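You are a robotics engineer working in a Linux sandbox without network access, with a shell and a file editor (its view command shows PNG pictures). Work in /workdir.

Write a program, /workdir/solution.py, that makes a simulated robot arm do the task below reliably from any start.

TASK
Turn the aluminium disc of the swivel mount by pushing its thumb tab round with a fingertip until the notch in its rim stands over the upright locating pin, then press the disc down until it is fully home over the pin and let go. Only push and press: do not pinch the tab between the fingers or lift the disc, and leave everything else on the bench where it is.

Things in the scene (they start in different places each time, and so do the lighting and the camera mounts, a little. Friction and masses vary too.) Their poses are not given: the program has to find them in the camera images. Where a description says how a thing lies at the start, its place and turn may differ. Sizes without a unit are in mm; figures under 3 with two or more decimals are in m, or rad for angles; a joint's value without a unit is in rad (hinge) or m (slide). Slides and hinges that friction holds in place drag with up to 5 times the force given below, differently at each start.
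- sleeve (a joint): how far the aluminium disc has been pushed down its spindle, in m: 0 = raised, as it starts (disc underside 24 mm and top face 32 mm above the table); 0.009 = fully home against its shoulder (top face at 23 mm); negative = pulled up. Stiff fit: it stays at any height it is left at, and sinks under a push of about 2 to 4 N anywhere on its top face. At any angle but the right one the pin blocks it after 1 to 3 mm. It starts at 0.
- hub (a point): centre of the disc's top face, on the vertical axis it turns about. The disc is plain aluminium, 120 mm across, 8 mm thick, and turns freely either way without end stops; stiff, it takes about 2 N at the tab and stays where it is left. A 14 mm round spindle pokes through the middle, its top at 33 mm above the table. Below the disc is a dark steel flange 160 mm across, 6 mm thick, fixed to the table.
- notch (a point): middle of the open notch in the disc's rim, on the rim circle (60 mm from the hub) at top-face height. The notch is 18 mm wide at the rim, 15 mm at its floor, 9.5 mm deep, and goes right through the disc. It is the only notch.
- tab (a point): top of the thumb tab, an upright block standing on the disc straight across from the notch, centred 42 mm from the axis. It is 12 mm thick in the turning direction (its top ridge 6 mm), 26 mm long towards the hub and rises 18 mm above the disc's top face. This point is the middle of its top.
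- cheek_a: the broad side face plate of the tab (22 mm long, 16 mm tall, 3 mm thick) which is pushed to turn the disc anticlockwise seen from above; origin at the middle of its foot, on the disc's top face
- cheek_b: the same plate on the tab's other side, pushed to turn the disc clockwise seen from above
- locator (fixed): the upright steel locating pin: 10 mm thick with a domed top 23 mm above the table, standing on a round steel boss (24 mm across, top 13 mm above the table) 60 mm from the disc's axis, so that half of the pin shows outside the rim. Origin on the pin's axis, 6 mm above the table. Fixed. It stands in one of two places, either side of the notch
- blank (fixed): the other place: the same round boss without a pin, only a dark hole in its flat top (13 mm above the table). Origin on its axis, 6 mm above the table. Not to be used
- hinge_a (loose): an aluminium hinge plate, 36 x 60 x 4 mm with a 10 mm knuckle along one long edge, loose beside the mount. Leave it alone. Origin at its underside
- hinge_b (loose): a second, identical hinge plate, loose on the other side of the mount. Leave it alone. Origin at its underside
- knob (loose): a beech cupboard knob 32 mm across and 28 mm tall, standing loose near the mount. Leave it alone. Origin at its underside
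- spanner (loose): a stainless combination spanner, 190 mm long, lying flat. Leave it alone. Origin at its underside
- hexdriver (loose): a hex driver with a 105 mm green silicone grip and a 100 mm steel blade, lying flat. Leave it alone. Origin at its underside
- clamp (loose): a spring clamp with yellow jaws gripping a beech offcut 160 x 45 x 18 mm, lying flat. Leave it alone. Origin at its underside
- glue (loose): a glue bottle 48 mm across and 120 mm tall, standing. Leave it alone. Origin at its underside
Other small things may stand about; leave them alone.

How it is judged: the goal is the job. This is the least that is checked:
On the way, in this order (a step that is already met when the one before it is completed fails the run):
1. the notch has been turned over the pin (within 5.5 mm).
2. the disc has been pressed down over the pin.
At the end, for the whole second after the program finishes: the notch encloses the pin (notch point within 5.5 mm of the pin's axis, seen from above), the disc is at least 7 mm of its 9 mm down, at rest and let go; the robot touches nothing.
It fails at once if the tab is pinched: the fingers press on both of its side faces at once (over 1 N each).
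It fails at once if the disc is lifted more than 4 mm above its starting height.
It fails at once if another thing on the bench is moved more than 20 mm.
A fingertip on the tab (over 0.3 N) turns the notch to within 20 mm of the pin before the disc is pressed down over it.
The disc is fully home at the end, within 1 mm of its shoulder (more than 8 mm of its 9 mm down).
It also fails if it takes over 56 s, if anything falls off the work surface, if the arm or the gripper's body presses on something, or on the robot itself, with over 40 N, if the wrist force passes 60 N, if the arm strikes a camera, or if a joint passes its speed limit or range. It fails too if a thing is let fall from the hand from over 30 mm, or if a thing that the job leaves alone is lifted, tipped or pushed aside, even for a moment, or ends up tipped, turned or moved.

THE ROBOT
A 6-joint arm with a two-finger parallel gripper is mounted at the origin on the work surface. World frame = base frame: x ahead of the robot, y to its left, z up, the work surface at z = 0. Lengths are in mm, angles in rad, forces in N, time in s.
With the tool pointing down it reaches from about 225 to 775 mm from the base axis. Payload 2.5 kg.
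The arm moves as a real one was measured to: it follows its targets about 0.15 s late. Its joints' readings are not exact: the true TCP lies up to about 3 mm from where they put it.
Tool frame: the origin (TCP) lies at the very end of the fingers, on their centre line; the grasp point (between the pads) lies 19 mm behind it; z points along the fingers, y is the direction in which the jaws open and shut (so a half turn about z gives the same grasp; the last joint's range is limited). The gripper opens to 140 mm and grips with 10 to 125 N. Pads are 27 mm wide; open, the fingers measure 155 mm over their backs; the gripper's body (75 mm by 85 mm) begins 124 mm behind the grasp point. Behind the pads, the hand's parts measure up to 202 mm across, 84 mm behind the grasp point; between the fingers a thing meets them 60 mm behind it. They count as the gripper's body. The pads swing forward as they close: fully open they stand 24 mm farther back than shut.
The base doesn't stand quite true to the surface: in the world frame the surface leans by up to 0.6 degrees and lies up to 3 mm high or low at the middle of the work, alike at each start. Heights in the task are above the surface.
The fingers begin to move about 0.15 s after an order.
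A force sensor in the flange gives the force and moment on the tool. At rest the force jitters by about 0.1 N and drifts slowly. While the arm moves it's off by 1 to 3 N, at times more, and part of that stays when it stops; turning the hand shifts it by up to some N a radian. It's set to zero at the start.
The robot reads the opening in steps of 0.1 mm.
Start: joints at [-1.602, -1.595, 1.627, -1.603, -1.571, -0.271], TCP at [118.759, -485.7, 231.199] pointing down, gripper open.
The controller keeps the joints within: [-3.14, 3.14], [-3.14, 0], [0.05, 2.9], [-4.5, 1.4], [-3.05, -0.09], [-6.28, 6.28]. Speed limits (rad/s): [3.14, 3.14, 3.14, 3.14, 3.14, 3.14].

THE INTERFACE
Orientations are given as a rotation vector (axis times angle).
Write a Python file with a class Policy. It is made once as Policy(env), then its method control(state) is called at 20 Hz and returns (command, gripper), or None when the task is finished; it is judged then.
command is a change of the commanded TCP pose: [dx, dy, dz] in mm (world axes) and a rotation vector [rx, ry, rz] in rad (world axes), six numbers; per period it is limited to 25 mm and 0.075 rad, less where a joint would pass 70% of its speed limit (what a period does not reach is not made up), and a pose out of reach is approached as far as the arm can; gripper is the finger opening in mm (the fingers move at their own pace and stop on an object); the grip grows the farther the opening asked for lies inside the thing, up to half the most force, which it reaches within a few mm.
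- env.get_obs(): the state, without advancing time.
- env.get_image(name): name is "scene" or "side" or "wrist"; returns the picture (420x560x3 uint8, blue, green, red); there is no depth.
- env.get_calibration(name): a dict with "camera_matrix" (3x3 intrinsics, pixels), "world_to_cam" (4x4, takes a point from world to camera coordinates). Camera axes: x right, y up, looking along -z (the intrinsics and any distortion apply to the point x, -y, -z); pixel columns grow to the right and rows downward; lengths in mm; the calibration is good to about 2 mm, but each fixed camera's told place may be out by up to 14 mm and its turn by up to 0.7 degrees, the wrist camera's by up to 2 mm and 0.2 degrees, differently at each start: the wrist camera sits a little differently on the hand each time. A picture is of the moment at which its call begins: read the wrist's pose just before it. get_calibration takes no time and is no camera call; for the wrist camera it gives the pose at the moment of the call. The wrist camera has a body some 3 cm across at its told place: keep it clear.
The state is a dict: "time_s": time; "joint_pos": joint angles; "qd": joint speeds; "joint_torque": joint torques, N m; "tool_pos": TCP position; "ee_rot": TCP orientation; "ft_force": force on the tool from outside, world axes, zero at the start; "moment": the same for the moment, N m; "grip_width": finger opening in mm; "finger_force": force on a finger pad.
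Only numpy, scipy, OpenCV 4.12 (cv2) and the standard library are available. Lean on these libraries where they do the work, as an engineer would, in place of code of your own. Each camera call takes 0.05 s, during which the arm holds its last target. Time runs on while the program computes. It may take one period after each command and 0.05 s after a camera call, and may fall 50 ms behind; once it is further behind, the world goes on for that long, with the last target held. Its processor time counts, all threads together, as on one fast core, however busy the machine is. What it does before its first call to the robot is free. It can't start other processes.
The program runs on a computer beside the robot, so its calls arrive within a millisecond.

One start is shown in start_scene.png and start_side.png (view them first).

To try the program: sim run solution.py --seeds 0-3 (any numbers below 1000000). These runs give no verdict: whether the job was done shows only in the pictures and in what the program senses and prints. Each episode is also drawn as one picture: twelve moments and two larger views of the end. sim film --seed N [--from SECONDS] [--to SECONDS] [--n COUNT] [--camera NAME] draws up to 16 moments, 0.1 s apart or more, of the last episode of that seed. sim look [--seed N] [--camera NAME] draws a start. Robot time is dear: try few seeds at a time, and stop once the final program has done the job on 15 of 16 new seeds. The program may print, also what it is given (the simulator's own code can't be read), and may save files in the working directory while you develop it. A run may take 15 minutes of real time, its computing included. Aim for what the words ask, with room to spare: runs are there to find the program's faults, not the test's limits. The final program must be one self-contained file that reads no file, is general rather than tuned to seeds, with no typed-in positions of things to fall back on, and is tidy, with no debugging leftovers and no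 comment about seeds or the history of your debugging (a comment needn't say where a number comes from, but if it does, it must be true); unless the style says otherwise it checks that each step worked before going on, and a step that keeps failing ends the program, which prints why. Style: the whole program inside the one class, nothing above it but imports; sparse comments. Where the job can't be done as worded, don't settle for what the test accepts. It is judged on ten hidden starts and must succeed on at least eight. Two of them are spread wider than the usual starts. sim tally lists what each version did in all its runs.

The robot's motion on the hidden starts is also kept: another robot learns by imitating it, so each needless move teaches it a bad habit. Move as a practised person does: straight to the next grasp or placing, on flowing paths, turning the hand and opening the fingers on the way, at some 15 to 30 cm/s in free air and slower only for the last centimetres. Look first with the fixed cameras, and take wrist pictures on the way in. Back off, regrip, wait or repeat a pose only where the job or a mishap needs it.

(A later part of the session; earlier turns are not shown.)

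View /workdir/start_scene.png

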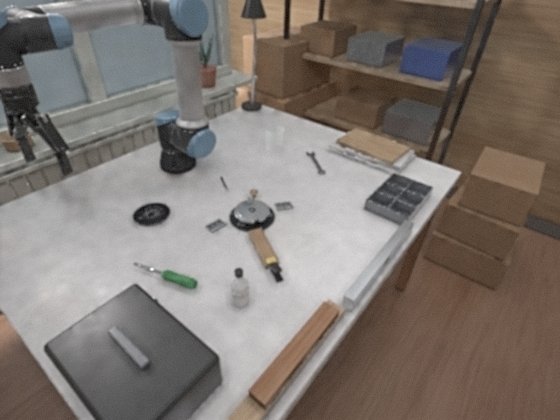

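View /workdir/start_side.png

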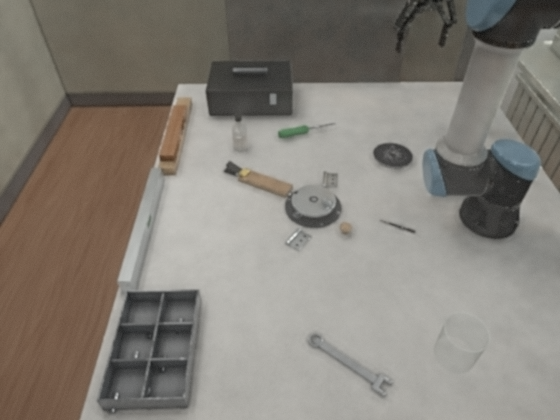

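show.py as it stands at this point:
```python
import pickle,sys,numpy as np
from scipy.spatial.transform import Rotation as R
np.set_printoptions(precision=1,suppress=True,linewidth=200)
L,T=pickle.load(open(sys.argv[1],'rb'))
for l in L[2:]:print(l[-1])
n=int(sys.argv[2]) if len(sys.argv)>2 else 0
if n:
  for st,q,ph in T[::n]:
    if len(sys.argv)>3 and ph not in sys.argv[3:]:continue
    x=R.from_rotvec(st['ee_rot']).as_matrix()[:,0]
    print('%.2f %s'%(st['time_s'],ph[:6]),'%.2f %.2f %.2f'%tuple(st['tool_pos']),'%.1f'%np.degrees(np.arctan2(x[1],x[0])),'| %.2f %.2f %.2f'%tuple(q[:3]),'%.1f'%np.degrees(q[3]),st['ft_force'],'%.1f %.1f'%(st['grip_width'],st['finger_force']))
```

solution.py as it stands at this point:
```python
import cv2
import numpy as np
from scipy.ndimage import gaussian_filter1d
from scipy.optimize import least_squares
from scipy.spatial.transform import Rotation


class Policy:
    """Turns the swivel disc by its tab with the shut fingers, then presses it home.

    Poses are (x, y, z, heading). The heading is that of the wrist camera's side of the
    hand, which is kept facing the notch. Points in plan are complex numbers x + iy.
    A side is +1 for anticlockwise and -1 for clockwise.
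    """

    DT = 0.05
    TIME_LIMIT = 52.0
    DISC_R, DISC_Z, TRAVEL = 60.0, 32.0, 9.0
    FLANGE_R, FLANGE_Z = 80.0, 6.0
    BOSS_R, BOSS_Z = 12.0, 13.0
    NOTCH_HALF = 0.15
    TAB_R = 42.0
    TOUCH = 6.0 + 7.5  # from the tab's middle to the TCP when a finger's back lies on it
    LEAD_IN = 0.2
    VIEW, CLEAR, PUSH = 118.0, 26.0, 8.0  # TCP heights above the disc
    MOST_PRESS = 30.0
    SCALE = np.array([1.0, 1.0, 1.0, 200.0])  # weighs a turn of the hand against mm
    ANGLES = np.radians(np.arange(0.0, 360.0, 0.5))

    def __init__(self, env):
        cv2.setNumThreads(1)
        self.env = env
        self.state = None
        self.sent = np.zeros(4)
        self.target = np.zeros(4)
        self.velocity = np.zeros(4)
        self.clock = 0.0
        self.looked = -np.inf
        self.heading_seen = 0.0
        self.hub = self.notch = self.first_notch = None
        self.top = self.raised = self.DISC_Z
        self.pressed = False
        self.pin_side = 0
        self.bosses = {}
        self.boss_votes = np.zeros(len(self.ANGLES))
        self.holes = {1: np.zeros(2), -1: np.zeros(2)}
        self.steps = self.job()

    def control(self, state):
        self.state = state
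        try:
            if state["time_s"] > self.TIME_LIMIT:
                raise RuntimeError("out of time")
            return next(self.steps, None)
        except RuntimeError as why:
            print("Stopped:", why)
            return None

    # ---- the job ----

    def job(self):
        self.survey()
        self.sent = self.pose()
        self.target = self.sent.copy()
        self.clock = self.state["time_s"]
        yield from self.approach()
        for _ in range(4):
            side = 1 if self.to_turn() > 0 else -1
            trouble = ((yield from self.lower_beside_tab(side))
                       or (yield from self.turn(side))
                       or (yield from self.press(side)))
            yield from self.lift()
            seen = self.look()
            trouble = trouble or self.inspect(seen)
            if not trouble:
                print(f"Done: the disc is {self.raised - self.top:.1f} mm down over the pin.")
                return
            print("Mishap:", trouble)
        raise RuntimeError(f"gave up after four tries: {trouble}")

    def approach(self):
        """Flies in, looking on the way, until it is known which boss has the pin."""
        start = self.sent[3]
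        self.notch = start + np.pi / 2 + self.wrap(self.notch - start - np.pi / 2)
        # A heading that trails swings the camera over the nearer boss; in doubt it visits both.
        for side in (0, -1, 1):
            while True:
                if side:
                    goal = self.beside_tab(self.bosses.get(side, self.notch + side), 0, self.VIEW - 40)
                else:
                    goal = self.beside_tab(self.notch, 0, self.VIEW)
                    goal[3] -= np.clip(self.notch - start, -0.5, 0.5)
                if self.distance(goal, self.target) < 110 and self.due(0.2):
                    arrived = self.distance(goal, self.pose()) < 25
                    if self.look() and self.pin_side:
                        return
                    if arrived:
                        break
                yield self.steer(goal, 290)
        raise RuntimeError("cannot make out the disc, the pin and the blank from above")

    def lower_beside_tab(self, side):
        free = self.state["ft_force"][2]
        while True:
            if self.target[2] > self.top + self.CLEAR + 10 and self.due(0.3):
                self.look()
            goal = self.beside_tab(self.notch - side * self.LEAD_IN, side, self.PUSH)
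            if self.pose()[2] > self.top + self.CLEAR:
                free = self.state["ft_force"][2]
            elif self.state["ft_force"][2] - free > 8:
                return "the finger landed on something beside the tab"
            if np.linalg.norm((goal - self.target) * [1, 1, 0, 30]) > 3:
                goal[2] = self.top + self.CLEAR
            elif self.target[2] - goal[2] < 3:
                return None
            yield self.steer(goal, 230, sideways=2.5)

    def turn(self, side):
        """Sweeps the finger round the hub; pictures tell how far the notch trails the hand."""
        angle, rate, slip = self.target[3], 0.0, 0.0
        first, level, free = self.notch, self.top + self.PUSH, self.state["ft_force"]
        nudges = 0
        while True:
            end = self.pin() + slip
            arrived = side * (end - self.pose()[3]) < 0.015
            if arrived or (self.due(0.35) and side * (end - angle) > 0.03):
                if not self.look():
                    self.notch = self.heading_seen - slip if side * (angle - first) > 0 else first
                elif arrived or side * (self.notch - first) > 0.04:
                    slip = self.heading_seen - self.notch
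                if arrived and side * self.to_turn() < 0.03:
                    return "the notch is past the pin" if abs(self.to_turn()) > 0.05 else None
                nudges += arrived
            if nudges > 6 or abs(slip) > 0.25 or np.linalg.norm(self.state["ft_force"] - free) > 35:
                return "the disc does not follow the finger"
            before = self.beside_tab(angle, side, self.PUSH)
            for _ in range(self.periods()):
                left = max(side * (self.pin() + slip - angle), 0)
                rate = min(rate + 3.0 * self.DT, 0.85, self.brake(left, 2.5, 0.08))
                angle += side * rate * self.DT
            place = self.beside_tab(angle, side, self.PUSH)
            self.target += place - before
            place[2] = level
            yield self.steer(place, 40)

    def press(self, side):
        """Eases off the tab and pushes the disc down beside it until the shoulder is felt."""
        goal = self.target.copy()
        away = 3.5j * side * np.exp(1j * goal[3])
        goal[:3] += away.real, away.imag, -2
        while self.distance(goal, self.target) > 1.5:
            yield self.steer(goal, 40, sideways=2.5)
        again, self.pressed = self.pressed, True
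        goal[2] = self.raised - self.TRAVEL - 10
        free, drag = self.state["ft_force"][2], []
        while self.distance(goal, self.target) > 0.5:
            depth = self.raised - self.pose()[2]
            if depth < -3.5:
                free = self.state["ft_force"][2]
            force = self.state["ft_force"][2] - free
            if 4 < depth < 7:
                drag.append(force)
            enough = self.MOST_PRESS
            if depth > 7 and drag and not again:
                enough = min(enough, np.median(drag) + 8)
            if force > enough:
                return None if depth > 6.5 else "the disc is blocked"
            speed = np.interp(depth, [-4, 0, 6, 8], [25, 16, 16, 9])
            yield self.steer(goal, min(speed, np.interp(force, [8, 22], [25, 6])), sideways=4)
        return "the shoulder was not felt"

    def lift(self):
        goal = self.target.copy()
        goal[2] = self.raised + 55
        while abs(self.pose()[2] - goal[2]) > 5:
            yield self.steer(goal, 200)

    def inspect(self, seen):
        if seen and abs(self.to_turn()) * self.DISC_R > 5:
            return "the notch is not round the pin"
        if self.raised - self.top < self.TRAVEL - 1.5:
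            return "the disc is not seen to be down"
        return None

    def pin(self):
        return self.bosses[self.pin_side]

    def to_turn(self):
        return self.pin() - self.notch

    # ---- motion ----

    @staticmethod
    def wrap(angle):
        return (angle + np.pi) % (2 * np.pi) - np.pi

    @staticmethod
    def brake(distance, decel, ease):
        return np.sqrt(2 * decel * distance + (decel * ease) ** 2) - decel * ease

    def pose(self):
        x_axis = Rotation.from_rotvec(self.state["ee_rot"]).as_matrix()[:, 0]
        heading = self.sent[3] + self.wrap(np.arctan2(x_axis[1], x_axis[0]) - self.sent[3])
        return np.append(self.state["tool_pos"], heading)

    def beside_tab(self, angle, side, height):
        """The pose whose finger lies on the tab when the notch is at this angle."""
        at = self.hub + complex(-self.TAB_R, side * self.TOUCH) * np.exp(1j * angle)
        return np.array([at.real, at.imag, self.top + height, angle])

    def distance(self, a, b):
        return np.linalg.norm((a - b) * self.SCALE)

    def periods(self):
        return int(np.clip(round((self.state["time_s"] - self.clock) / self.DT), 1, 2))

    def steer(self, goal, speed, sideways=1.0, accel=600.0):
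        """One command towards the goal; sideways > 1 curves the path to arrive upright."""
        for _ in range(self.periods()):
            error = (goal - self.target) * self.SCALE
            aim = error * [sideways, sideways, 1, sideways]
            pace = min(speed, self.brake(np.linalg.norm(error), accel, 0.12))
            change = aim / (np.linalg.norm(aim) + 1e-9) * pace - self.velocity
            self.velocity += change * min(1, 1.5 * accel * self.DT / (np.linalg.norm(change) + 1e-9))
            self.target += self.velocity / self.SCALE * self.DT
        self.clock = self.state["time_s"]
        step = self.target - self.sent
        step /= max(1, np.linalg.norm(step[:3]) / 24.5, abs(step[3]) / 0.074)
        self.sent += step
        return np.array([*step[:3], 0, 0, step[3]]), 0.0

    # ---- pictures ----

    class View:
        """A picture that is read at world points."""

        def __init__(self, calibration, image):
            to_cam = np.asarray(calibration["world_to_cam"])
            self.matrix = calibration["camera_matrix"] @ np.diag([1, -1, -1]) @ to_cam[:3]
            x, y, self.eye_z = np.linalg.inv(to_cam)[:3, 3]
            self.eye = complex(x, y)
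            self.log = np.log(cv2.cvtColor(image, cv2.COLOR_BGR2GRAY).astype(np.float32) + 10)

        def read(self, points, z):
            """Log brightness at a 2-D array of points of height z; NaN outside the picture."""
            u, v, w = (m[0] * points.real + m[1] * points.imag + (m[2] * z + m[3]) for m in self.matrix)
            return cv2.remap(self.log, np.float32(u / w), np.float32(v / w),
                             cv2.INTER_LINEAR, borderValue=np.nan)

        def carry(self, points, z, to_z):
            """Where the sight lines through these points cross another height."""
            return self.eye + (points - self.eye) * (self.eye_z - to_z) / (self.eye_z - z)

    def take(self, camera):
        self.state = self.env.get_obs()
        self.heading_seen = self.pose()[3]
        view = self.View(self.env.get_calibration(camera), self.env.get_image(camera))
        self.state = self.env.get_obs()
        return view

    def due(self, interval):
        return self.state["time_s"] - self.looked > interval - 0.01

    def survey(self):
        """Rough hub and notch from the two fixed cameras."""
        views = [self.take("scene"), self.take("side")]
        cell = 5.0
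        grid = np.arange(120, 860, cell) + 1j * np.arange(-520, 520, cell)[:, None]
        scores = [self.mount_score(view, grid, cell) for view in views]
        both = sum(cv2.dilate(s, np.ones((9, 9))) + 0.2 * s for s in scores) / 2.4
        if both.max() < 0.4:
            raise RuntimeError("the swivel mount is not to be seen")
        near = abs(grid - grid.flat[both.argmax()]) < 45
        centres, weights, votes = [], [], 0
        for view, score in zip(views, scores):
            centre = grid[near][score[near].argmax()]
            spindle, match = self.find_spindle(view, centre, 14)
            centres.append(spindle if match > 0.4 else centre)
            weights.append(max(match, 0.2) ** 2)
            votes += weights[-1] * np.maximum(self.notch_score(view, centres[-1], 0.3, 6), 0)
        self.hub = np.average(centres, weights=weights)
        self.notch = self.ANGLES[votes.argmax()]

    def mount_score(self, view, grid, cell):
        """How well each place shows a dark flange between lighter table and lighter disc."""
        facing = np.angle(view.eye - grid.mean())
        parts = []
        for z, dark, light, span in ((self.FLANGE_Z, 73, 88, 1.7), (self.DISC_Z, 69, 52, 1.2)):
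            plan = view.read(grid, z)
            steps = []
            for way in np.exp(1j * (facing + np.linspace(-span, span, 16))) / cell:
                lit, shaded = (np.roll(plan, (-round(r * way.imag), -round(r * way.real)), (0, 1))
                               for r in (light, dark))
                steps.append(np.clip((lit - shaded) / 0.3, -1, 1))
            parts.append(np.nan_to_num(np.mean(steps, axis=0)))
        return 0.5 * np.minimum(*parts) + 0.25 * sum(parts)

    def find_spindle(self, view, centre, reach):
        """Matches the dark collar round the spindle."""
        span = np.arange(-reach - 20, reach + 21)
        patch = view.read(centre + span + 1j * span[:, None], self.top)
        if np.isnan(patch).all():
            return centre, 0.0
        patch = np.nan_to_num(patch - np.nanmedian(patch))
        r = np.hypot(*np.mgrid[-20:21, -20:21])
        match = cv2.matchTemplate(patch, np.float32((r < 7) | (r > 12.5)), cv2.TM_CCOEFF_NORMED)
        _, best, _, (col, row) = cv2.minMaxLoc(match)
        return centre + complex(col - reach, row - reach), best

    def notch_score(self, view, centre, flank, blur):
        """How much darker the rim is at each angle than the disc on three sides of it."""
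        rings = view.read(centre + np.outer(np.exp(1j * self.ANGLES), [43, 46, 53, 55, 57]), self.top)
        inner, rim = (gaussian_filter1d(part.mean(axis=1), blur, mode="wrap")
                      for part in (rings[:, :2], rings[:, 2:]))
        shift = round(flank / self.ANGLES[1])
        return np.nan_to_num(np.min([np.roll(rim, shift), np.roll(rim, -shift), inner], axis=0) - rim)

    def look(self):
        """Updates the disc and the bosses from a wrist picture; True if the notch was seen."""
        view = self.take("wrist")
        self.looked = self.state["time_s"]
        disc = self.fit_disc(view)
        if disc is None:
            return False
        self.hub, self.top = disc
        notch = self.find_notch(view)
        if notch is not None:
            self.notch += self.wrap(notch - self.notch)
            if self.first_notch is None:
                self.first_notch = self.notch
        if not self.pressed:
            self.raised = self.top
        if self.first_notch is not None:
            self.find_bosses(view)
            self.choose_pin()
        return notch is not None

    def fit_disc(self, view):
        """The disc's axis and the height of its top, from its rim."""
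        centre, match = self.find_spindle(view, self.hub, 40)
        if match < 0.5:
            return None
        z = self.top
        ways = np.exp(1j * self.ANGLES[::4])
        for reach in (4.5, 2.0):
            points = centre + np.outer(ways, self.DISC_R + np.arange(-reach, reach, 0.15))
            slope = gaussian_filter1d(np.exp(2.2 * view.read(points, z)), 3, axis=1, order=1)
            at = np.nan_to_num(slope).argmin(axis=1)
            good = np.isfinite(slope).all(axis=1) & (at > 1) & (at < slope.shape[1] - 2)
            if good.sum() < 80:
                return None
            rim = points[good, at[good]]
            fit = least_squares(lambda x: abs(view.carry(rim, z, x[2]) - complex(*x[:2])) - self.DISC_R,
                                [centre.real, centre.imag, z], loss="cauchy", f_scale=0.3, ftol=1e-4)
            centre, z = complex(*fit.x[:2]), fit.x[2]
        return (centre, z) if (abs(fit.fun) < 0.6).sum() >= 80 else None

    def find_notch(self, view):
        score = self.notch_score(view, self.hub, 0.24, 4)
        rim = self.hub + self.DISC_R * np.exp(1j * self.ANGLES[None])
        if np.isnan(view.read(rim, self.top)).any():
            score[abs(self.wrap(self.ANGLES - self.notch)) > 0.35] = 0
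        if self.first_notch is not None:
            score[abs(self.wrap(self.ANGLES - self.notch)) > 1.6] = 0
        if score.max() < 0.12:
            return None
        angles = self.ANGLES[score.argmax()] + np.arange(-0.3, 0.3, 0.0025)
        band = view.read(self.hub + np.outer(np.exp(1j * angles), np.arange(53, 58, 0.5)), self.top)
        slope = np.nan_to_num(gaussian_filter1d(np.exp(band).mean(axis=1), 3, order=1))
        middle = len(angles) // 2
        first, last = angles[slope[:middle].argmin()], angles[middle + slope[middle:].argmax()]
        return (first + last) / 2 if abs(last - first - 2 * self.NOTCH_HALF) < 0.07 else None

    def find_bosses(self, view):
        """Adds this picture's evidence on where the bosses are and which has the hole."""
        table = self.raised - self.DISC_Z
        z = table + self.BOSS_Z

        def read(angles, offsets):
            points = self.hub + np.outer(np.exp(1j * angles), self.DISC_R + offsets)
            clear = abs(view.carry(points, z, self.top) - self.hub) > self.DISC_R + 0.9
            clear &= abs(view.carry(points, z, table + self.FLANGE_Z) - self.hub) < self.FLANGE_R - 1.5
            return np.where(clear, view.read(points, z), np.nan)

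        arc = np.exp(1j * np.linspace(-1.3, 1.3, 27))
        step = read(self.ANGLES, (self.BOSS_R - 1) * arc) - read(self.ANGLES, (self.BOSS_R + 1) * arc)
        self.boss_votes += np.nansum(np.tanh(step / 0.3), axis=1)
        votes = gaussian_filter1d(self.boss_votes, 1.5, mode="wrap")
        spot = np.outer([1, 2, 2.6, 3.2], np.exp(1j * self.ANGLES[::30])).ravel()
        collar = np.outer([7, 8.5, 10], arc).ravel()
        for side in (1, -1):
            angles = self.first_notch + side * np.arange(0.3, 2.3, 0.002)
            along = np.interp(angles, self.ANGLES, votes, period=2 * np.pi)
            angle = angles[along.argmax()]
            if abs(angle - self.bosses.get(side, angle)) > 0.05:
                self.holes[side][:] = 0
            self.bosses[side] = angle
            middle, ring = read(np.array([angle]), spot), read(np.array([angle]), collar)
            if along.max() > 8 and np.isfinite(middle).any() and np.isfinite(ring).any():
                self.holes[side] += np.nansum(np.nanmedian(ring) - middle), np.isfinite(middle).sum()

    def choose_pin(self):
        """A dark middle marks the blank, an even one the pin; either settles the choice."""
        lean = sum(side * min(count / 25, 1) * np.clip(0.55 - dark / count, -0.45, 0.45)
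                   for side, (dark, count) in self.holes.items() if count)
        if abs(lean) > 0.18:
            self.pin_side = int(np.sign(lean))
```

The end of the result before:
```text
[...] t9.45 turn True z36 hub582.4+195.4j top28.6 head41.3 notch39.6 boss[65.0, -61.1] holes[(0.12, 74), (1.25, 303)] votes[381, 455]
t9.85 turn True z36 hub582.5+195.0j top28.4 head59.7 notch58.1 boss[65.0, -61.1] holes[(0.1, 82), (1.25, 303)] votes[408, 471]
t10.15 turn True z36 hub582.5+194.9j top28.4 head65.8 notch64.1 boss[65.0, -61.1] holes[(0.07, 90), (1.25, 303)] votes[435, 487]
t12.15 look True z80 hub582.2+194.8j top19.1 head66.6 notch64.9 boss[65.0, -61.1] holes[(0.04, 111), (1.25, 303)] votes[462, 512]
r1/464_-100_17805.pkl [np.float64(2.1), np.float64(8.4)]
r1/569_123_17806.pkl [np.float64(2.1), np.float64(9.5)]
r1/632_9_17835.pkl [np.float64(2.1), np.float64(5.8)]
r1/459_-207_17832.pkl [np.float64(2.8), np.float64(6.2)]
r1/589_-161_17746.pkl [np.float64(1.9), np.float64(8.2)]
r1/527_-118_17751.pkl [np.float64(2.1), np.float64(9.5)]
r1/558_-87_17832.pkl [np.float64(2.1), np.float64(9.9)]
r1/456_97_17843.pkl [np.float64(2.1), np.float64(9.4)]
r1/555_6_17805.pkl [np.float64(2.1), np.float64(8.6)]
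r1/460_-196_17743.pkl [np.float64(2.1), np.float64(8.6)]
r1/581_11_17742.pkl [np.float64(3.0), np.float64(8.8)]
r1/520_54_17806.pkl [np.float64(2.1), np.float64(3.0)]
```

```bash
cd /workdir; python3 show.py r/461* 1 press lift | tail -n +16 | awk 'NR>8' | cut -c1-110
```

```text
6.25 press 440.73 153.74 32.68 -84.9 | 440.44 153.72 27.96 -84.9 [-0.1 -0.   0.6] -0.0 0.0
6.30 press 440.63 153.74 31.46 -84.9 | 440.41 153.72 26.96 -84.9 [-0.5 -0.5  0.8] -0.0 0.0
6.35 press 440.55 153.73 30.26 -84.9 | 440.40 153.72 26.09 -84.9 [ 0.3 -0.7  0.7] -0.0 0.0
6.40 press 440.55 153.76 29.16 -84.9 | 440.39 153.72 25.29 -84.9 [-1.  -0.2  4.4] 0.0 1.8
6.45 press 440.54 153.76 28.16 -84.9 | 440.38 153.72 24.49 -84.9 [-1.  -0.1  4.8] 0.0 2.1
6.50 press 440.55 153.81 27.25 -84.9 | 440.37 153.72 23.69 -84.9 [-2.   0.2  7.6] 0.0 3.3
6.55 press 440.57 153.85 26.43 -84.9 | 440.36 153.71 22.89 -84.9 [-2.7  0.7  9.5] 0.0 4.4
6.60 press 440.58 153.89 25.66 -84.9 | 440.36 153.71 22.09 -84.9 [-3.6  0.4 12. ] 0.0 5.5
6.65 press 440.60 153.92 24.92 -84.9 | 440.35 153.71 21.29 -84.9 [-3.9  1.2 14.2] 0.0 6.5
6.70 press 440.62 153.96 24.19 -84.9 | 440.35 153.71 20.55 -84.9 [-5.3  1.3 15.9] 0.0 7.6
6.75 press 440.65 154.00 23.46 -84.9 | 440.35 153.71 19.92 -84.9 [-6.4  1.2 17.5] 0.0 8.6
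6.80 press 440.68 154.03 22.75 -84.9 | 440.35 153.71 19.42 -84.9 [-7.1  1.6 19.5] 0.0 9.6
6.85 press 440.70 154.08 22.07 -84.9 | 440.35 153.71 19.04 -84.9 [-7.5  1.7 21.2] 0.0 10.5
6.90 press 440.72 154.11 21.47 -84.9 | 440.35 153.71 18.74 -84.9 [-8.4  2.1 22.8] 0.0 11.4
6.95 lift 440.75 154.14 20.95 -84.9 | 440.35 153.71 20.69 -84.9 [-9.2  2.3 24.3] 0.0 12.1
7.00 lift 440.76 154.17 20.53 -84.9 | 440.34 153.71 24.89 -84.9 [-9.4  2.2 25.1] 0.0 12.7
7.05 lift 440.69 154.16 20.57 -84.9 | 440.34 153.71 31.34 -84.9 [-8.3  2.3 22. ] 0.0 11.0
7.10 lift 440.55 154.14 21.52 -84.9 | 440.34 153.71 40.04 -84.9 [-4.4  2.4 13.5] 0.0 7.1
7.15 lift 440.47 154.07 24.10 -84.9 | 440.34 153.71 48.56 -84.9 [-1.8  0.9  6. ] 0.0 3.3
7.20 lift 440.30 153.84 28.46 -84.9 | 440.34 153.71 55.97 -84.9 [-0.2 -0.7 -0.9] 0.0 0.0
7.25 lift 440.23 153.73 34.55 -84.9 | 440.35 153.71 62.32 -84.9 [-0.  -0.9 -0.5] 0.0 0.0
7.30 lift 440.39 153.72 41.68 -84.9 | 440.35 153.71 67.66 -84.9 [ 0.7 -0.4  0.6] 0.0 0.0
7.35 lift 440.53 153.72 48.88 -84.9 | 440.35 153.71 72.06 -84.9 [ 1.2  0.4 -0.3] 0.0 0.0
7.40 lift 440.62 153.73 55.62 -84.9 | 440.35 153.71 75.59 -84.9 [ 0.2 -0.3 -0.6] 0.0 0.0
7.45 lift 440.65 153.74 61.64 -84.9 | 440.35 153.71 78.33 -84.9 [ 0.2 -0.7 -0.1] 0.0 0.0
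7.50 lift 440.64 153.73 66.82 -84.9 | 440.35 153.71 80.38 -84.9 [-0.4 -0.7  0.1] 0.0 0.0
7.55 lift 440.61 153.73 71.16 -84.9 | 440.35 153.71 81.86 -84.9 [-0.1 -1.1  0.3] 0.0 0.0
7.60 lift 440.57 153.73 74.69 -84.9 | 440.35 153.71 82.88 -84.9 [0.5 0.3 0.6] 0.0 0.0
7.65 lift 440.54 153.73 77.48 -84.9 | 440.35 153.71 83.56 -84.9 [ 0.9 -0.  -0.3] 0.0 0.0
7.70 lift 440.50 153.73 79.62 -84.9 | 440.35 153.71 83.99 -84.9 [ 0.3 -0.   0.5] 0.0 0.0
9.50 press 464.15 156.89 35.49 -75.6 | 465.65 157.56 34.67 -75.0 [ 1.3 -0.5  1.3] -0.0 0.8
9.60 press 463.88 156.92 35.48 -75.2 | 466.25 157.72 34.37 -75.0 [1.2 0.2 1.5] -0.0 0.7
9.65 press 464.15 157.05 35.34 -75.1 | 466.37 157.75 33.13 -75.0 [-0.4  0.1  0.7] -0.0 0.0
9.70 press 464.73 157.29 34.99 -75.1 | 466.46 157.78 31.88 -75.0 [0.1 0.  0.6] -0.0 0.0
9.75 press 465.42 157.48 34.51 -75.1 | 466.54 157.80 30.63 -75.0 [-0.1  0.1  0.4] -0.0 0.0
9.80 press 465.89 157.61 33.74 -75.1 | 466.60 157.82 29.39 -75.0 [-0.2 -0.2  0.2] -0.0 0.0
9.85 press 466.18 157.68 32.75 -75.1 | 466.65 157.83 28.24 -75.0 [ 0.2 -0.   0.3] -0.0 0.0
9.90 press 466.35 157.74 31.63 -75.1 | 466.68 157.84 27.22 -75.0 [ 0.2 -0.3  0.3] -0.0 0.0
9.95 press 466.47 157.78 30.47 -75.0 | 466.70 157.84 26.33 -75.0 [ 0.1 -0.2  0.8] -0.0 0.0
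10.00 press 466.55 157.80 29.33 -75.0 | 466.72 157.85 25.53 -75.0 [-0.   0.5  0.3] -0.0 0.0
10.05 press 466.61 157.81 28.26 -75.0 | 466.73 157.85 24.73 -75.0 [0.4 0.3 0.2] -0.0 0.0
10.10 press 466.64 157.83 27.27 -75.0 | 466.75 157.85 23.93 -75.0 [-0.5  0.4  1.5] 0.0 0.7
10.15 press 466.75 157.86 26.49 -75.0 | 466.76 157.86 23.13 -75.0 [-1.9  0.1  3.9] 0.0 2.0
10.20 press 466.76 157.86 25.66 -75.0 | 466.77 157.86 22.33 -75.0 [-2.2 -0.1  3.7] 0.0 1.9
10.25 press 466.76 157.86 24.84 -75.0 | 466.77 157.86 21.53 -75.0 [-2.   0.4  3.7] 0.0 1.9
10.30 press 466.77 157.87 24.02 -75.0 | 466.78 157.86 20.73 -75.0 [-1.9  0.2  4.2] 0.0 1.9
10.35 press 466.77 157.87 23.21 -75.0 | 466.78 157.86 20.01 -75.0 [-2.2  0.2  3.7] 0.0 1.9
10.40 press 466.76 157.87 22.40 -75.0 | 466.78 157.86 19.43 -75.0 [-2.4 -0.7  4.4] 0.0 1.9
10.45 press 466.77 157.86 21.62 -75.0 | 466.78 157.86 18.98 -75.0 [-2.   0.   4.3] 0.0 1.9
10.50 press 466.76 157.86 20.88 -75.0 | 466.78 157.86 18.53 -75.0 [-2.1 -0.   4.1] 0.0 1.9
10.55 press 466.77 157.87 20.23 -75.0 | 466.79 157.86 18.08 -75.0 [-2.6  0.1  6.5] 0.0 3.1
10.60 press 466.99 157.88 19.86 -75.0 | 466.79 157.86 17.63 -75.0 [-2.8 -0.  11. ] 0.0 5.4
10.65 press 467.24 157.86 19.59 -75.0 | 466.79 157.87 17.18 -75.0 [-3.3  0.1 14.7] 0.0 7.1
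10.70 press 467.46 157.85 19.33 -75.0 | 466.79 157.87 16.73 -75.0 [-3.8 -0.1 17.6] 0.0 8.7
10.75 press 467.67 157.84 19.08 -75.0 | 466.79 157.87 16.33 -75.0 [-4.2 -0.4 20.8] 0.0 10.3
10.80 press 467.88 157.83 18.84 -75.0 | 466.79 157.87 16.03 -75.0 [-4.8 -0.7 23.8] 0.0 11.8
10.85 press 468.07 157.82 18.60 -75.0 | 466.79 157.87 15.73 -75.0 [-4.8 -0.3 27.1] 0.0 13.3
10.90 lift 468.21 157.82 18.37 -75.0 | 466.79 157.87 17.68 -75.0 [-6.  -0.3 30.5] 0.0 14.9
10.95 lift 468.27 157.85 18.17 -75.0 | 466.79 157.87 21.88 -75.0 [-6.9 -0.4 33. ] 0.0 16.4
11.00 lift 468.19 157.84 18.31 -75.0 | 466.79 157.87 28.33 -75.0 [-5.9 -0.  29.9] 0.0 15.1
11.05 lift 468.02 157.78 19.31 -75.0 | 466.79 157.87 37.03 -75.0 [-1.6 -0.6 16.4] 0.0 8.4
11.10 lift 467.39 157.76 21.38 -75.0 | 466.79 157.87 45.91 -75.0 [-0.6  0.7 -2.3] -0.0 0.0
11.15 lift 466.65 157.83 25.36 -75.0 | 466.79 157.87 53.68 -75.0 [-0.7  0.2 -1.9] -0.0 0.0
11.20 lift 466.64 157.84 31.57 -75.0 | 466.79 157.87 60.37 -75.0 [-1.1  0.2 -0.1] -0.0 0.0
11.25 lift 466.82 157.86 38.90 -75.0 | 466.79 157.87 66.04 -75.0 [-1.2 -0.1  0.3] -0.0 0.0
11.30 lift 466.97 157.87 46.36 -75.0 | 466.79 157.87 70.73 -75.0 [-0.7 -0.2  0. ] -0.0 0.0
11.35 lift 467.06 157.88 53.40 -75.0 | 466.79 157.87 74.53 -75.0 [-0.1 -0.1  0.4] -0.0 0.0
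11.40 lift 467.09 157.89 59.72 -75.0 | 466.79 157.87 77.52 -75.0 [-0.3  0.2 -0.4] -0.0 0.0
11.45 lift 467.09 157.89 65.22 -75.0 | 466.79 157.87 79.78 -75.0 [-0.  -0.1  0.4] -0.0 0.0
11.50 lift 467.06 157.89 69.84 -75.0 | 466.79 157.87 81.43 -75.0 [0.3 0.2 0.1] -0.0 0.0
11.55 lift 467.03 157.89 73.64 -75.0 | 466.79 157.87 82.59 -75.0 [-0.4 -0.7  0.5] -0.0 0.0
11.60 lift 466.99 157.88 76.65 -75.0 | 466.79 157.87 83.37 -75.0 [ 0.1 -0.7  0.5] -0.0 0.0
11.65 lift 466.95 157.88 78.99 -75.0 | 466.79 157.87 83.87 -75.0 [0.2 0.2 0.1] -0.0 0.0
```

```bash
cd /workdir; python3 - <<'E'
s=open('solution.py').read()
def rep(a,b):
    global s
    assert s.count(a)==1,a
    s=s.replace(a,b)
rep("        again, self.pressed = self.pressed, True\n","        self.pressed = True\n        half_down = self.raised - self.top > 3.5\n")
rep("and not again:","and not half_down:")
rep('''    def inspect(self, seen):
''','''    def inspect(self, seen):
        """A blocked disc gives under the finger too, so only the picture proves it is home."""
''')
rep('''    # ---- the job ----
''','''    # ---- the job: each step returns None, or what went wrong ----
''')
open('solution.py','w').write(s)
E
sed -n 1,185p solution.py; sim run solution.py --seeds 1000-1007
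```

```text
import cv2
import numpy as np
from scipy.ndimage import gaussian_filter1d
from scipy.optimize import least_squares
from scipy.spatial.transform import Rotation


class Policy:
    """Turns the swivel disc by its tab with the shut fingers, then presses it home.

    Poses are (x, y, z, heading). The heading is that of the wrist camera's side of the
    hand, which is kept facing the notch. Points in plan are complex numbers x + iy.
    A side is +1 for anticlockwise and -1 for clockwise.
    """

    DT = 0.05
    TIME_LIMIT = 52.0
    DISC_R, DISC_Z, TRAVEL = 60.0, 32.0, 9.0
    FLANGE_R, FLANGE_Z = 80.0, 6.0
    BOSS_R, BOSS_Z = 12.0, 13.0
    NOTCH_HALF = 0.15
    TAB_R = 42.0
    TOUCH = 6.0 + 7.5  # from the tab's middle to the TCP when a finger's back lies on it
    LEAD_IN = 0.2
    VIEW, CLEAR, PUSH = 118.0, 26.0, 8.0  # TCP heights above the disc
    MOST_PRESS = 30.0
    SCALE = np.array([1.0, 1.0, 1.0, 200.0])  # weighs a turn of the hand against mm
    ANGLES = np.radians(np.arange(0.0, 360.0, 0.5))

    def __init__(self, env):
        cv2.setNumThreads(1)
        self.env = env
        self.state = None
        self.sent = np.zeros(4)
        self.target = np.zeros(4)
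        self.velocity = np.zeros(4)
        self.clock = 0.0
        self.looked = -np.inf
        self.heading_seen = 0.0
        self.hub = self.notch = self.first_notch = None
        self.top = self.raised = self.DISC_Z
        self.pressed = False
        self.pin_side = 0
        self.bosses = {}
        self.boss_votes = np.zeros(len(self.ANGLES))
        self.holes = {1: np.zeros(2), -1: np.zeros(2)}
        self.steps = self.job()

    def control(self, state):
        self.state = state
        try:
            if state["time_s"] > self.TIME_LIMIT:
                raise RuntimeError("out of time")
            return next(self.steps, None)
        except RuntimeError as why:
            print("Stopped:", why)
            return None

    # ---- the job: each step returns None, or what went wrong ----

    def job(self):
        self.survey()
        self.sent = self.pose()
        self.target = self.sent.copy()
        self.clock = self.state["time_s"]
        yield from self.approach()
        for _ in range(4):
            side = 1 if self.to_turn() > 0 else -1
            trouble = ((yield from self.lower_beside_tab(side))
                       or (yield from self.turn(side))
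                       or (yield from self.press(side)))
            yield from self.lift()
            seen = self.look()
            trouble = trouble or self.inspect(seen)
            if not trouble:
                print(f"Done: the disc is {self.raised - self.top:.1f} mm down over the pin.")
                return
            print("Mishap:", trouble)
        raise RuntimeError(f"gave up after four tries: {trouble}")

    def approach(self):
        """Flies in, looking on the way, until it is known which boss has the pin."""
        start = self.sent[3]
        self.notch = start + np.pi / 2 + self.wrap(self.notch - start - np.pi / 2)
        # A heading that trails swings the camera over the nearer boss; in doubt it visits both.
        for side in (0, -1, 1):
            while True:
                if side:
                    goal = self.beside_tab(self.bosses.get(side, self.notch + side), 0, self.VIEW - 40)
                else:
                    goal = self.beside_tab(self.notch, 0, self.VIEW)
                    goal[3] -= np.clip(self.notch - start, -0.5, 0.5)
                if self.distance(goal, self.target) < 110 and self.due(0.2):
                    arrived = self.distance(goal, self.pose()) < 25
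                    if self.look() and self.pin_side:
                        return
                    if arrived:
                        break
                yield self.steer(goal, 290)
        raise RuntimeError("cannot make out the disc, the pin and the blank from above")

    def lower_beside_tab(self, side):
        free = self.state["ft_force"][2]
        while True:
            if self.target[2] > self.top + self.CLEAR + 10 and self.due(0.3):
                self.look()
            goal = self.beside_tab(self.notch - side * self.LEAD_IN, side, self.PUSH)
            if self.pose()[2] > self.top + self.CLEAR:
                free = self.state["ft_force"][2]
            elif self.state["ft_force"][2] - free > 8:
                return "the finger landed on something beside the tab"
            if np.linalg.norm((goal - self.target) * [1, 1, 0, 30]) > 3:
                goal[2] = self.top + self.CLEAR
            elif self.target[2] - goal[2] < 3:
                return None
            yield self.steer(goal, 230, sideways=2.5)

    def turn(self, side):
        """Sweeps the finger round the hub; pictures tell how far the notch trails the hand."""
        angle, rate, slip = self.target[3], 0.0, 0.0
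        first, level, free = self.notch, self.top + self.PUSH, self.state["ft_force"]
        nudges = 0
        while True:
            end = self.pin() + slip
            arrived = side * (end - self.pose()[3]) < 0.015
            if arrived or (self.due(0.35) and side * (end - angle) > 0.03):
                if not self.look():
                    self.notch = self.heading_seen - slip if side * (angle - first) > 0 else first
                elif arrived or side * (self.notch - first) > 0.04:
                    slip = self.heading_seen - self.notch
                if arrived and side * self.to_turn() < 0.03:
                    return "the notch is past the pin" if abs(self.to_turn()) > 0.05 else None
                nudges += arrived
            if nudges > 6 or abs(slip) > 0.25 or np.linalg.norm(self.state["ft_force"] - free) > 35:
                return "the disc does not follow the finger"
            before = self.beside_tab(angle, side, self.PUSH)
            for _ in range(self.periods()):
                left = max(side * (self.pin() + slip - angle), 0)
                rate = min(rate + 3.0 * self.DT, 0.85, self.brake(left, 2.5, 0.08))
                angle += side * rate * self.DT
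            place = self.beside_tab(angle, side, self.PUSH)
            self.target += place - before
            place[2] = level
            yield self.steer(place, 40)

    def press(self, side):
        """Eases off the tab and pushes the disc down beside it until the shoulder is felt."""
        goal = self.target.copy()
        away = 3.5j * side * np.exp(1j * goal[3])
        goal[:3] += away.real, away.imag, -2
        while self.distance(goal, self.target) > 1.5:
            yield self.steer(goal, 40, sideways=2.5)
        self.pressed = True
        half_down = self.raised - self.top > 3.5
        goal[2] = self.raised - self.TRAVEL - 10
        free, drag = self.state["ft_force"][2], []
        while self.distance(goal, self.target) > 0.5:
            depth = self.raised - self.pose()[2]
            if depth < -3.5:
                free = self.state["ft_force"][2]
            force = self.state["ft_force"][2] - free
            if 4 < depth < 7:
                drag.append(force)
            enough = self.MOST_PRESS
            if depth > 7 and drag and not half_down:
                enough = min(enough, np.median(drag) + 8)
            if force > enough:
                return None if depth > 6.5 else "the disc is blocked"
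            speed = np.interp(depth, [-4, 0, 6, 8], [25, 16, 16, 9])
            yield self.steer(goal, min(speed, np.interp(force, [8, 22], [25, 6])), sideways=4)
        return "the shoulder was not felt"

    def lift(self):
        goal = self.target.copy()
        goal[2] = self.raised + 55
        while abs(self.pose()[2] - goal[2]) > 5:
            yield self.steer(goal, 200)

    def inspect(self, seen):
        """A blocked disc gives under the finger too, so only the picture proves it is home."""
        if seen and abs(self.to_turn()) * self.DISC_R > 5:
            return "the notch is not round the pin"
        if self.raised - self.top < self.TRAVEL - 1.5:
            return "the disc is not seen to be down"
        return None
seed 1000: ran (9.5 s)
  peaks (forces smoothed over 0.04 s; joint_speed as a share of its limit): {'wrist_N': 20.1, 'joint_speed': 0.32}
  printed:
    Done: the disc is 9.4 mm down over the pin.
seed 1001: ran (8.55 s)
  peaks (forces smoothed over 0.04 s; joint_speed as a share of its limit): {'wrist_N': 24.82, 'joint_speed': 0.33}
  printed:
    Done: the disc is 9.3 mm down over the pin.
seed 1002: ran (8.4 s)
  peaks (forces smoothed over 0.04 s; joint_speed as a share of its limit): {'wrist_N': 20.73, 'joint_speed': 0.32}
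  printed:
    Done: the disc is 9.0 mm down over the pin.
seed 1003: ran (8.85 s)
  peaks (forces smoothed over 0.04 s; joint_speed as a share of its limit): {'wrist_N': 25.42, 'joint_speed': 0.33}
  printed:
    Done: the disc is 9.4 mm down over the pin.
seed 1004: ran (8.65 s)
  peaks (forces smoothed over 0.04 s; joint_speed as a share of its limit): {'wrist_N': 15.89, 'joint_speed': 0.32}
  printed:
    Done: the disc is 9.4 mm down over the pin.
seed 1005: ran (9.2 s)
  peaks (forces smoothed over 0.04 s; joint_speed as a share of its limit): {'wrist_N': 23.16, 'joint_speed': 0.32}
  printed:
    Done: the disc is 9.1 mm down over the pin.
seed 1006: ran (8.9 s)
  peaks (forces smoothed over 0.04 s; joint_speed as a share of its limit): {'wrist_N': 27.9, 'joint_speed': 0.34}
  printed:
    Done: the disc is 9.4 mm down over the pin.
seed 1007: ran (8.55 s)
  peaks (forces smoothed over 0.04 s; joint_speed as a share of its limit): {'wrist_N': 26.26, 'joint_speed': 0.33}
  printed:
    Done: the disc is 9.3 mm down over the pin.
seed 1000 drawn, picture: /workdir/pics/film_34_1000.png
seed 1001 drawn, picture: /workdir/pics/film_34_1001.png
seed 1002 drawn, picture: /workdir/pics/film_34_1002.png
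seed 1003 drawn, picture: /workdir/pics/film_34_1003.png
seed 1004 drawn, picture: /workdir/pics/film_34_1004.png
seed 1005 drawn, picture: /workdir/pics/film_34_1005.png
seed 1006 drawn, picture: /workdir/pics/film_34_1006.png
seed 1007 drawn, picture: /workdir/pics/film_34_1007.png
8 run
```

```bash
cd /workdir; sim run solution.py --seeds 1008-1015 | grep -v drawn; python3 -c "
import cv2,glob,numpy as np
a=[]
for s in range(1000,1016):
    im=cv2.imread(sorted(glob.glob(f'pics/film_*_{s}.png'))[-1])[675:,:600]
    im=im[10:330,90:510].copy();cv2.putText(im,str(s),(5,20),0,.6,(0,0,255),2);a.append(im)
cv2.imwrite('m.png',np.vstack([np.hstack(a[i:i+4]) for i in range(0,16,4)]))"; sim tally
```

View /workdir/m.png

```text
seed 1008: ran (9.1 s)
  peaks (forces smoothed over 0.04 s; joint_speed as a share of its limit): {'wrist_N': 23.27, 'joint_speed': 0.32}
  printed:
    Done: the disc is 9.5 mm down over the pin.
seed 1009: ran (8.8 s)
  peaks (forces smoothed over 0.04 s; joint_speed as a share of its limit): {'wrist_N': 22.49, 'joint_speed': 0.32}
  printed:
    Done: the disc is 9.5 mm down over the pin.
seed 1010: ran (8.65 s)
  peaks (forces smoothed over 0.04 s; joint_speed as a share of its limit): {'wrist_N': 23.01, 'joint_speed': 0.31}
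  printed:
    Done: the disc is 9.2 mm down over the pin.
seed 1011: ran (9.15 s)
  peaks (forces smoothed over 0.04 s; joint_speed as a share of its limit): {'wrist_N': 26.33, 'joint_speed': 0.33}
  printed:
    Done: the disc is 9.3 mm down over the pin.
seed 1012: ran (9.3 s)
  peaks (forces smoothed over 0.04 s; joint_speed as a share of its limit): {'wrist_N': 22.59, 'joint_speed': 0.32}
  printed:
    Done: the disc is 9.6 mm down over the pin.
seed 1013: ran (8.95 s)
  peaks (forces smoothed over 0.04 s; joint_speed as a share of its limit): {'wrist_N': 25.01, 'joint_speed': 0.32}
  printed:
    Done: the disc is 9.5 mm down over the pin.
seed 1014: ran (8.6 s)
  peaks (forces smoothed over 0.04 s; joint_speed as a share of its limit): {'wrist_N': 20.89, 'joint_speed': 0.32}
  printed:
    Done: the disc is 9.2 mm down over the pin.
seed 1015: ran (9.15 s)
  peaks (forces smoothed over 0.04 s; joint_speed as a share of its limit): {'wrist_N': 23.23, 'joint_speed': 0.33}
  printed:
    Done: the disc is 9.6 mm down over the pin.
8 run
version 1, probe0.py: 2 runs, on seeds 0-1; peak wrist force 0 N, highest fall 0 mm, largest shift of a thing to be left alone 0 mm
version 2, probe1.py: 6 runs, on seeds 0-5; peak wrist force 2 N, highest fall 0 mm, largest shift of a thing to be left alone 0 mm
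version 3, dbg.py: 2 runs, on seeds 0-1; peak wrist force 0 N, highest fall 0 mm, largest shift of a thing to be left alone 0 mm
version 4, dbg.py: 2 runs, on seeds 0-1; peak wrist force 35 N, highest fall 0 mm, largest shift of a thing to be left alone 0 mm
version 5, dbg.py: 12 runs, on seeds 2-6,10,12,16,22-23,25,30; peak wrist force 26 N, highest fall 0 mm, largest shift of a thing to be left alone 0 mm
version 6, f1.py: 1 runs, on seeds 7; peak wrist force 32 N, highest fall 0 mm, largest shift of a thing to be left alone 0 mm
version 7, f2.py: 1 runs, on seeds 8; peak wrist force 20 N, highest fall 0 mm, largest shift of a thing to be left alone 0 mm
version 8, solution.py as it stands: 16 runs, on seeds 1000-1015; peak wrist force 28 N, highest fall 0 mm, largest shift of a thing to be left alone 0 mm
```

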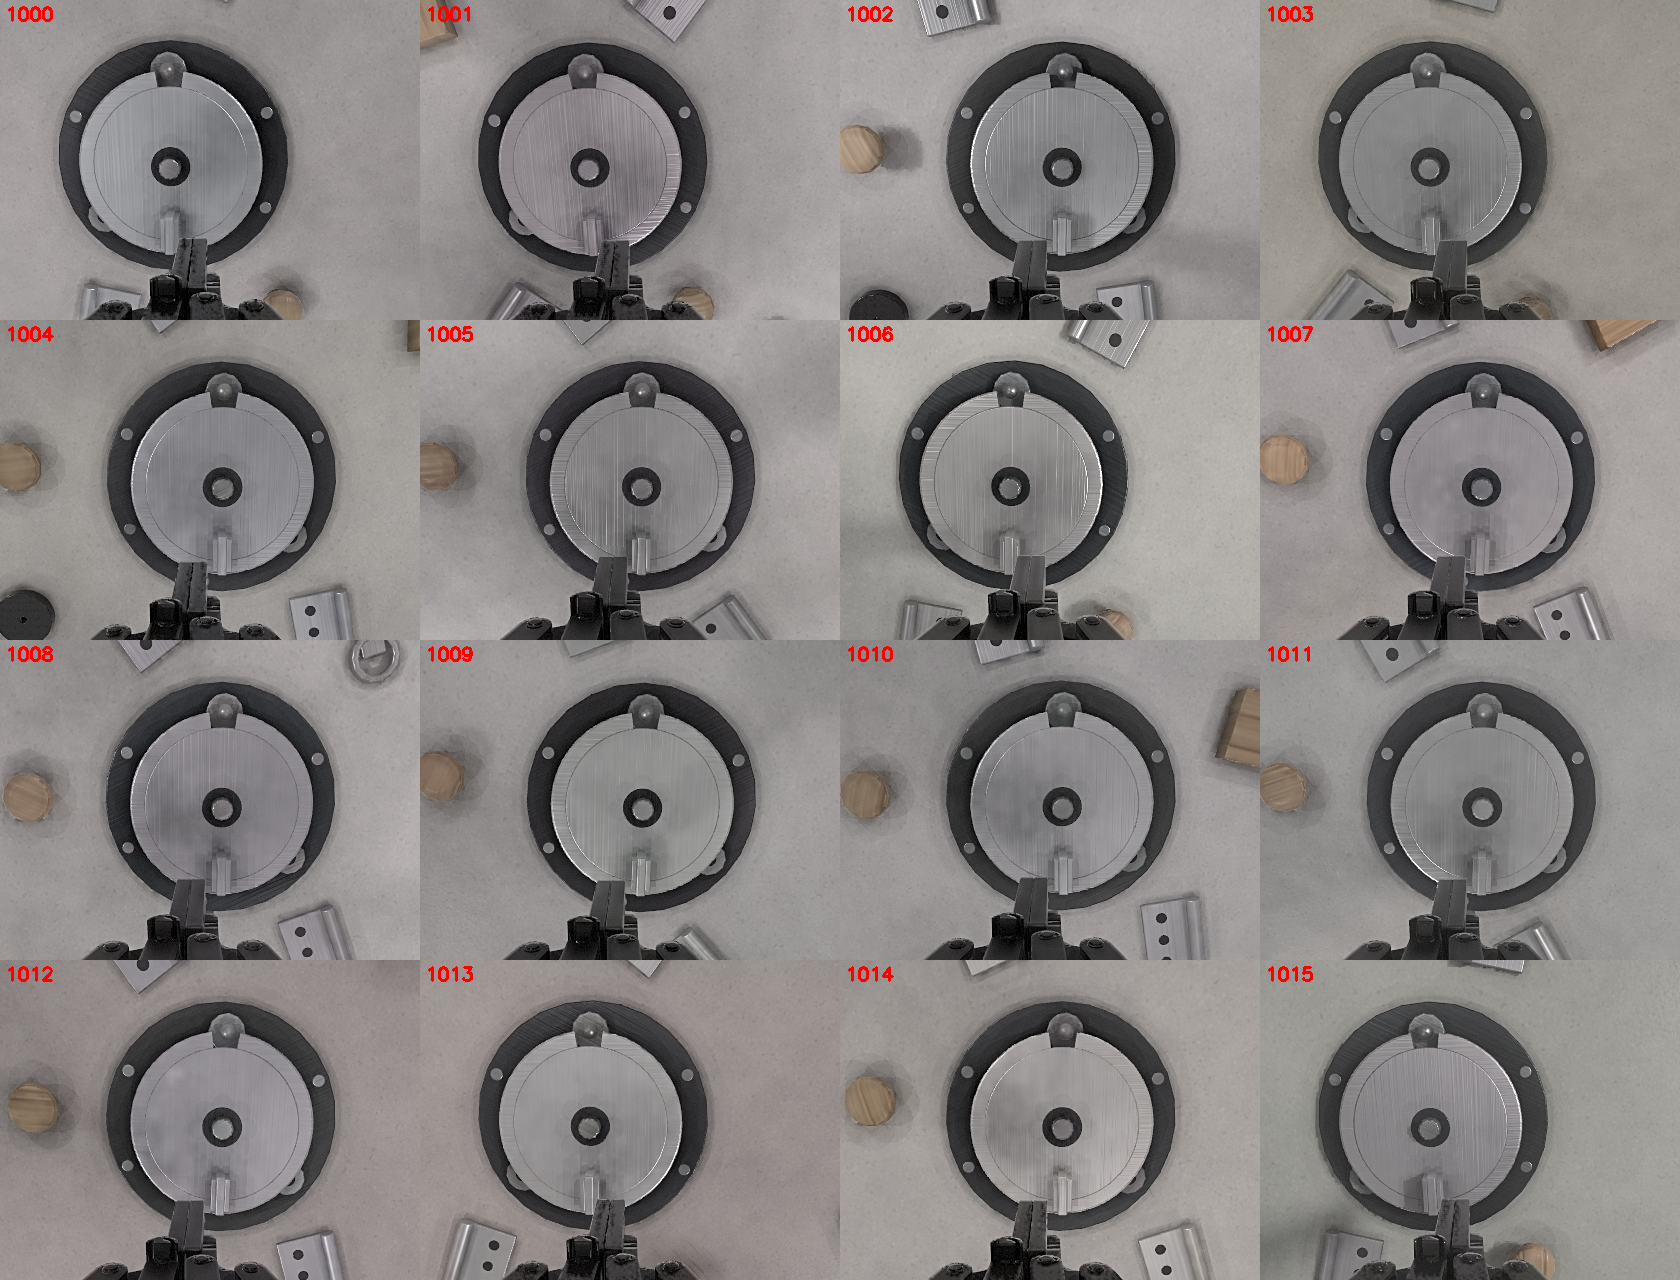

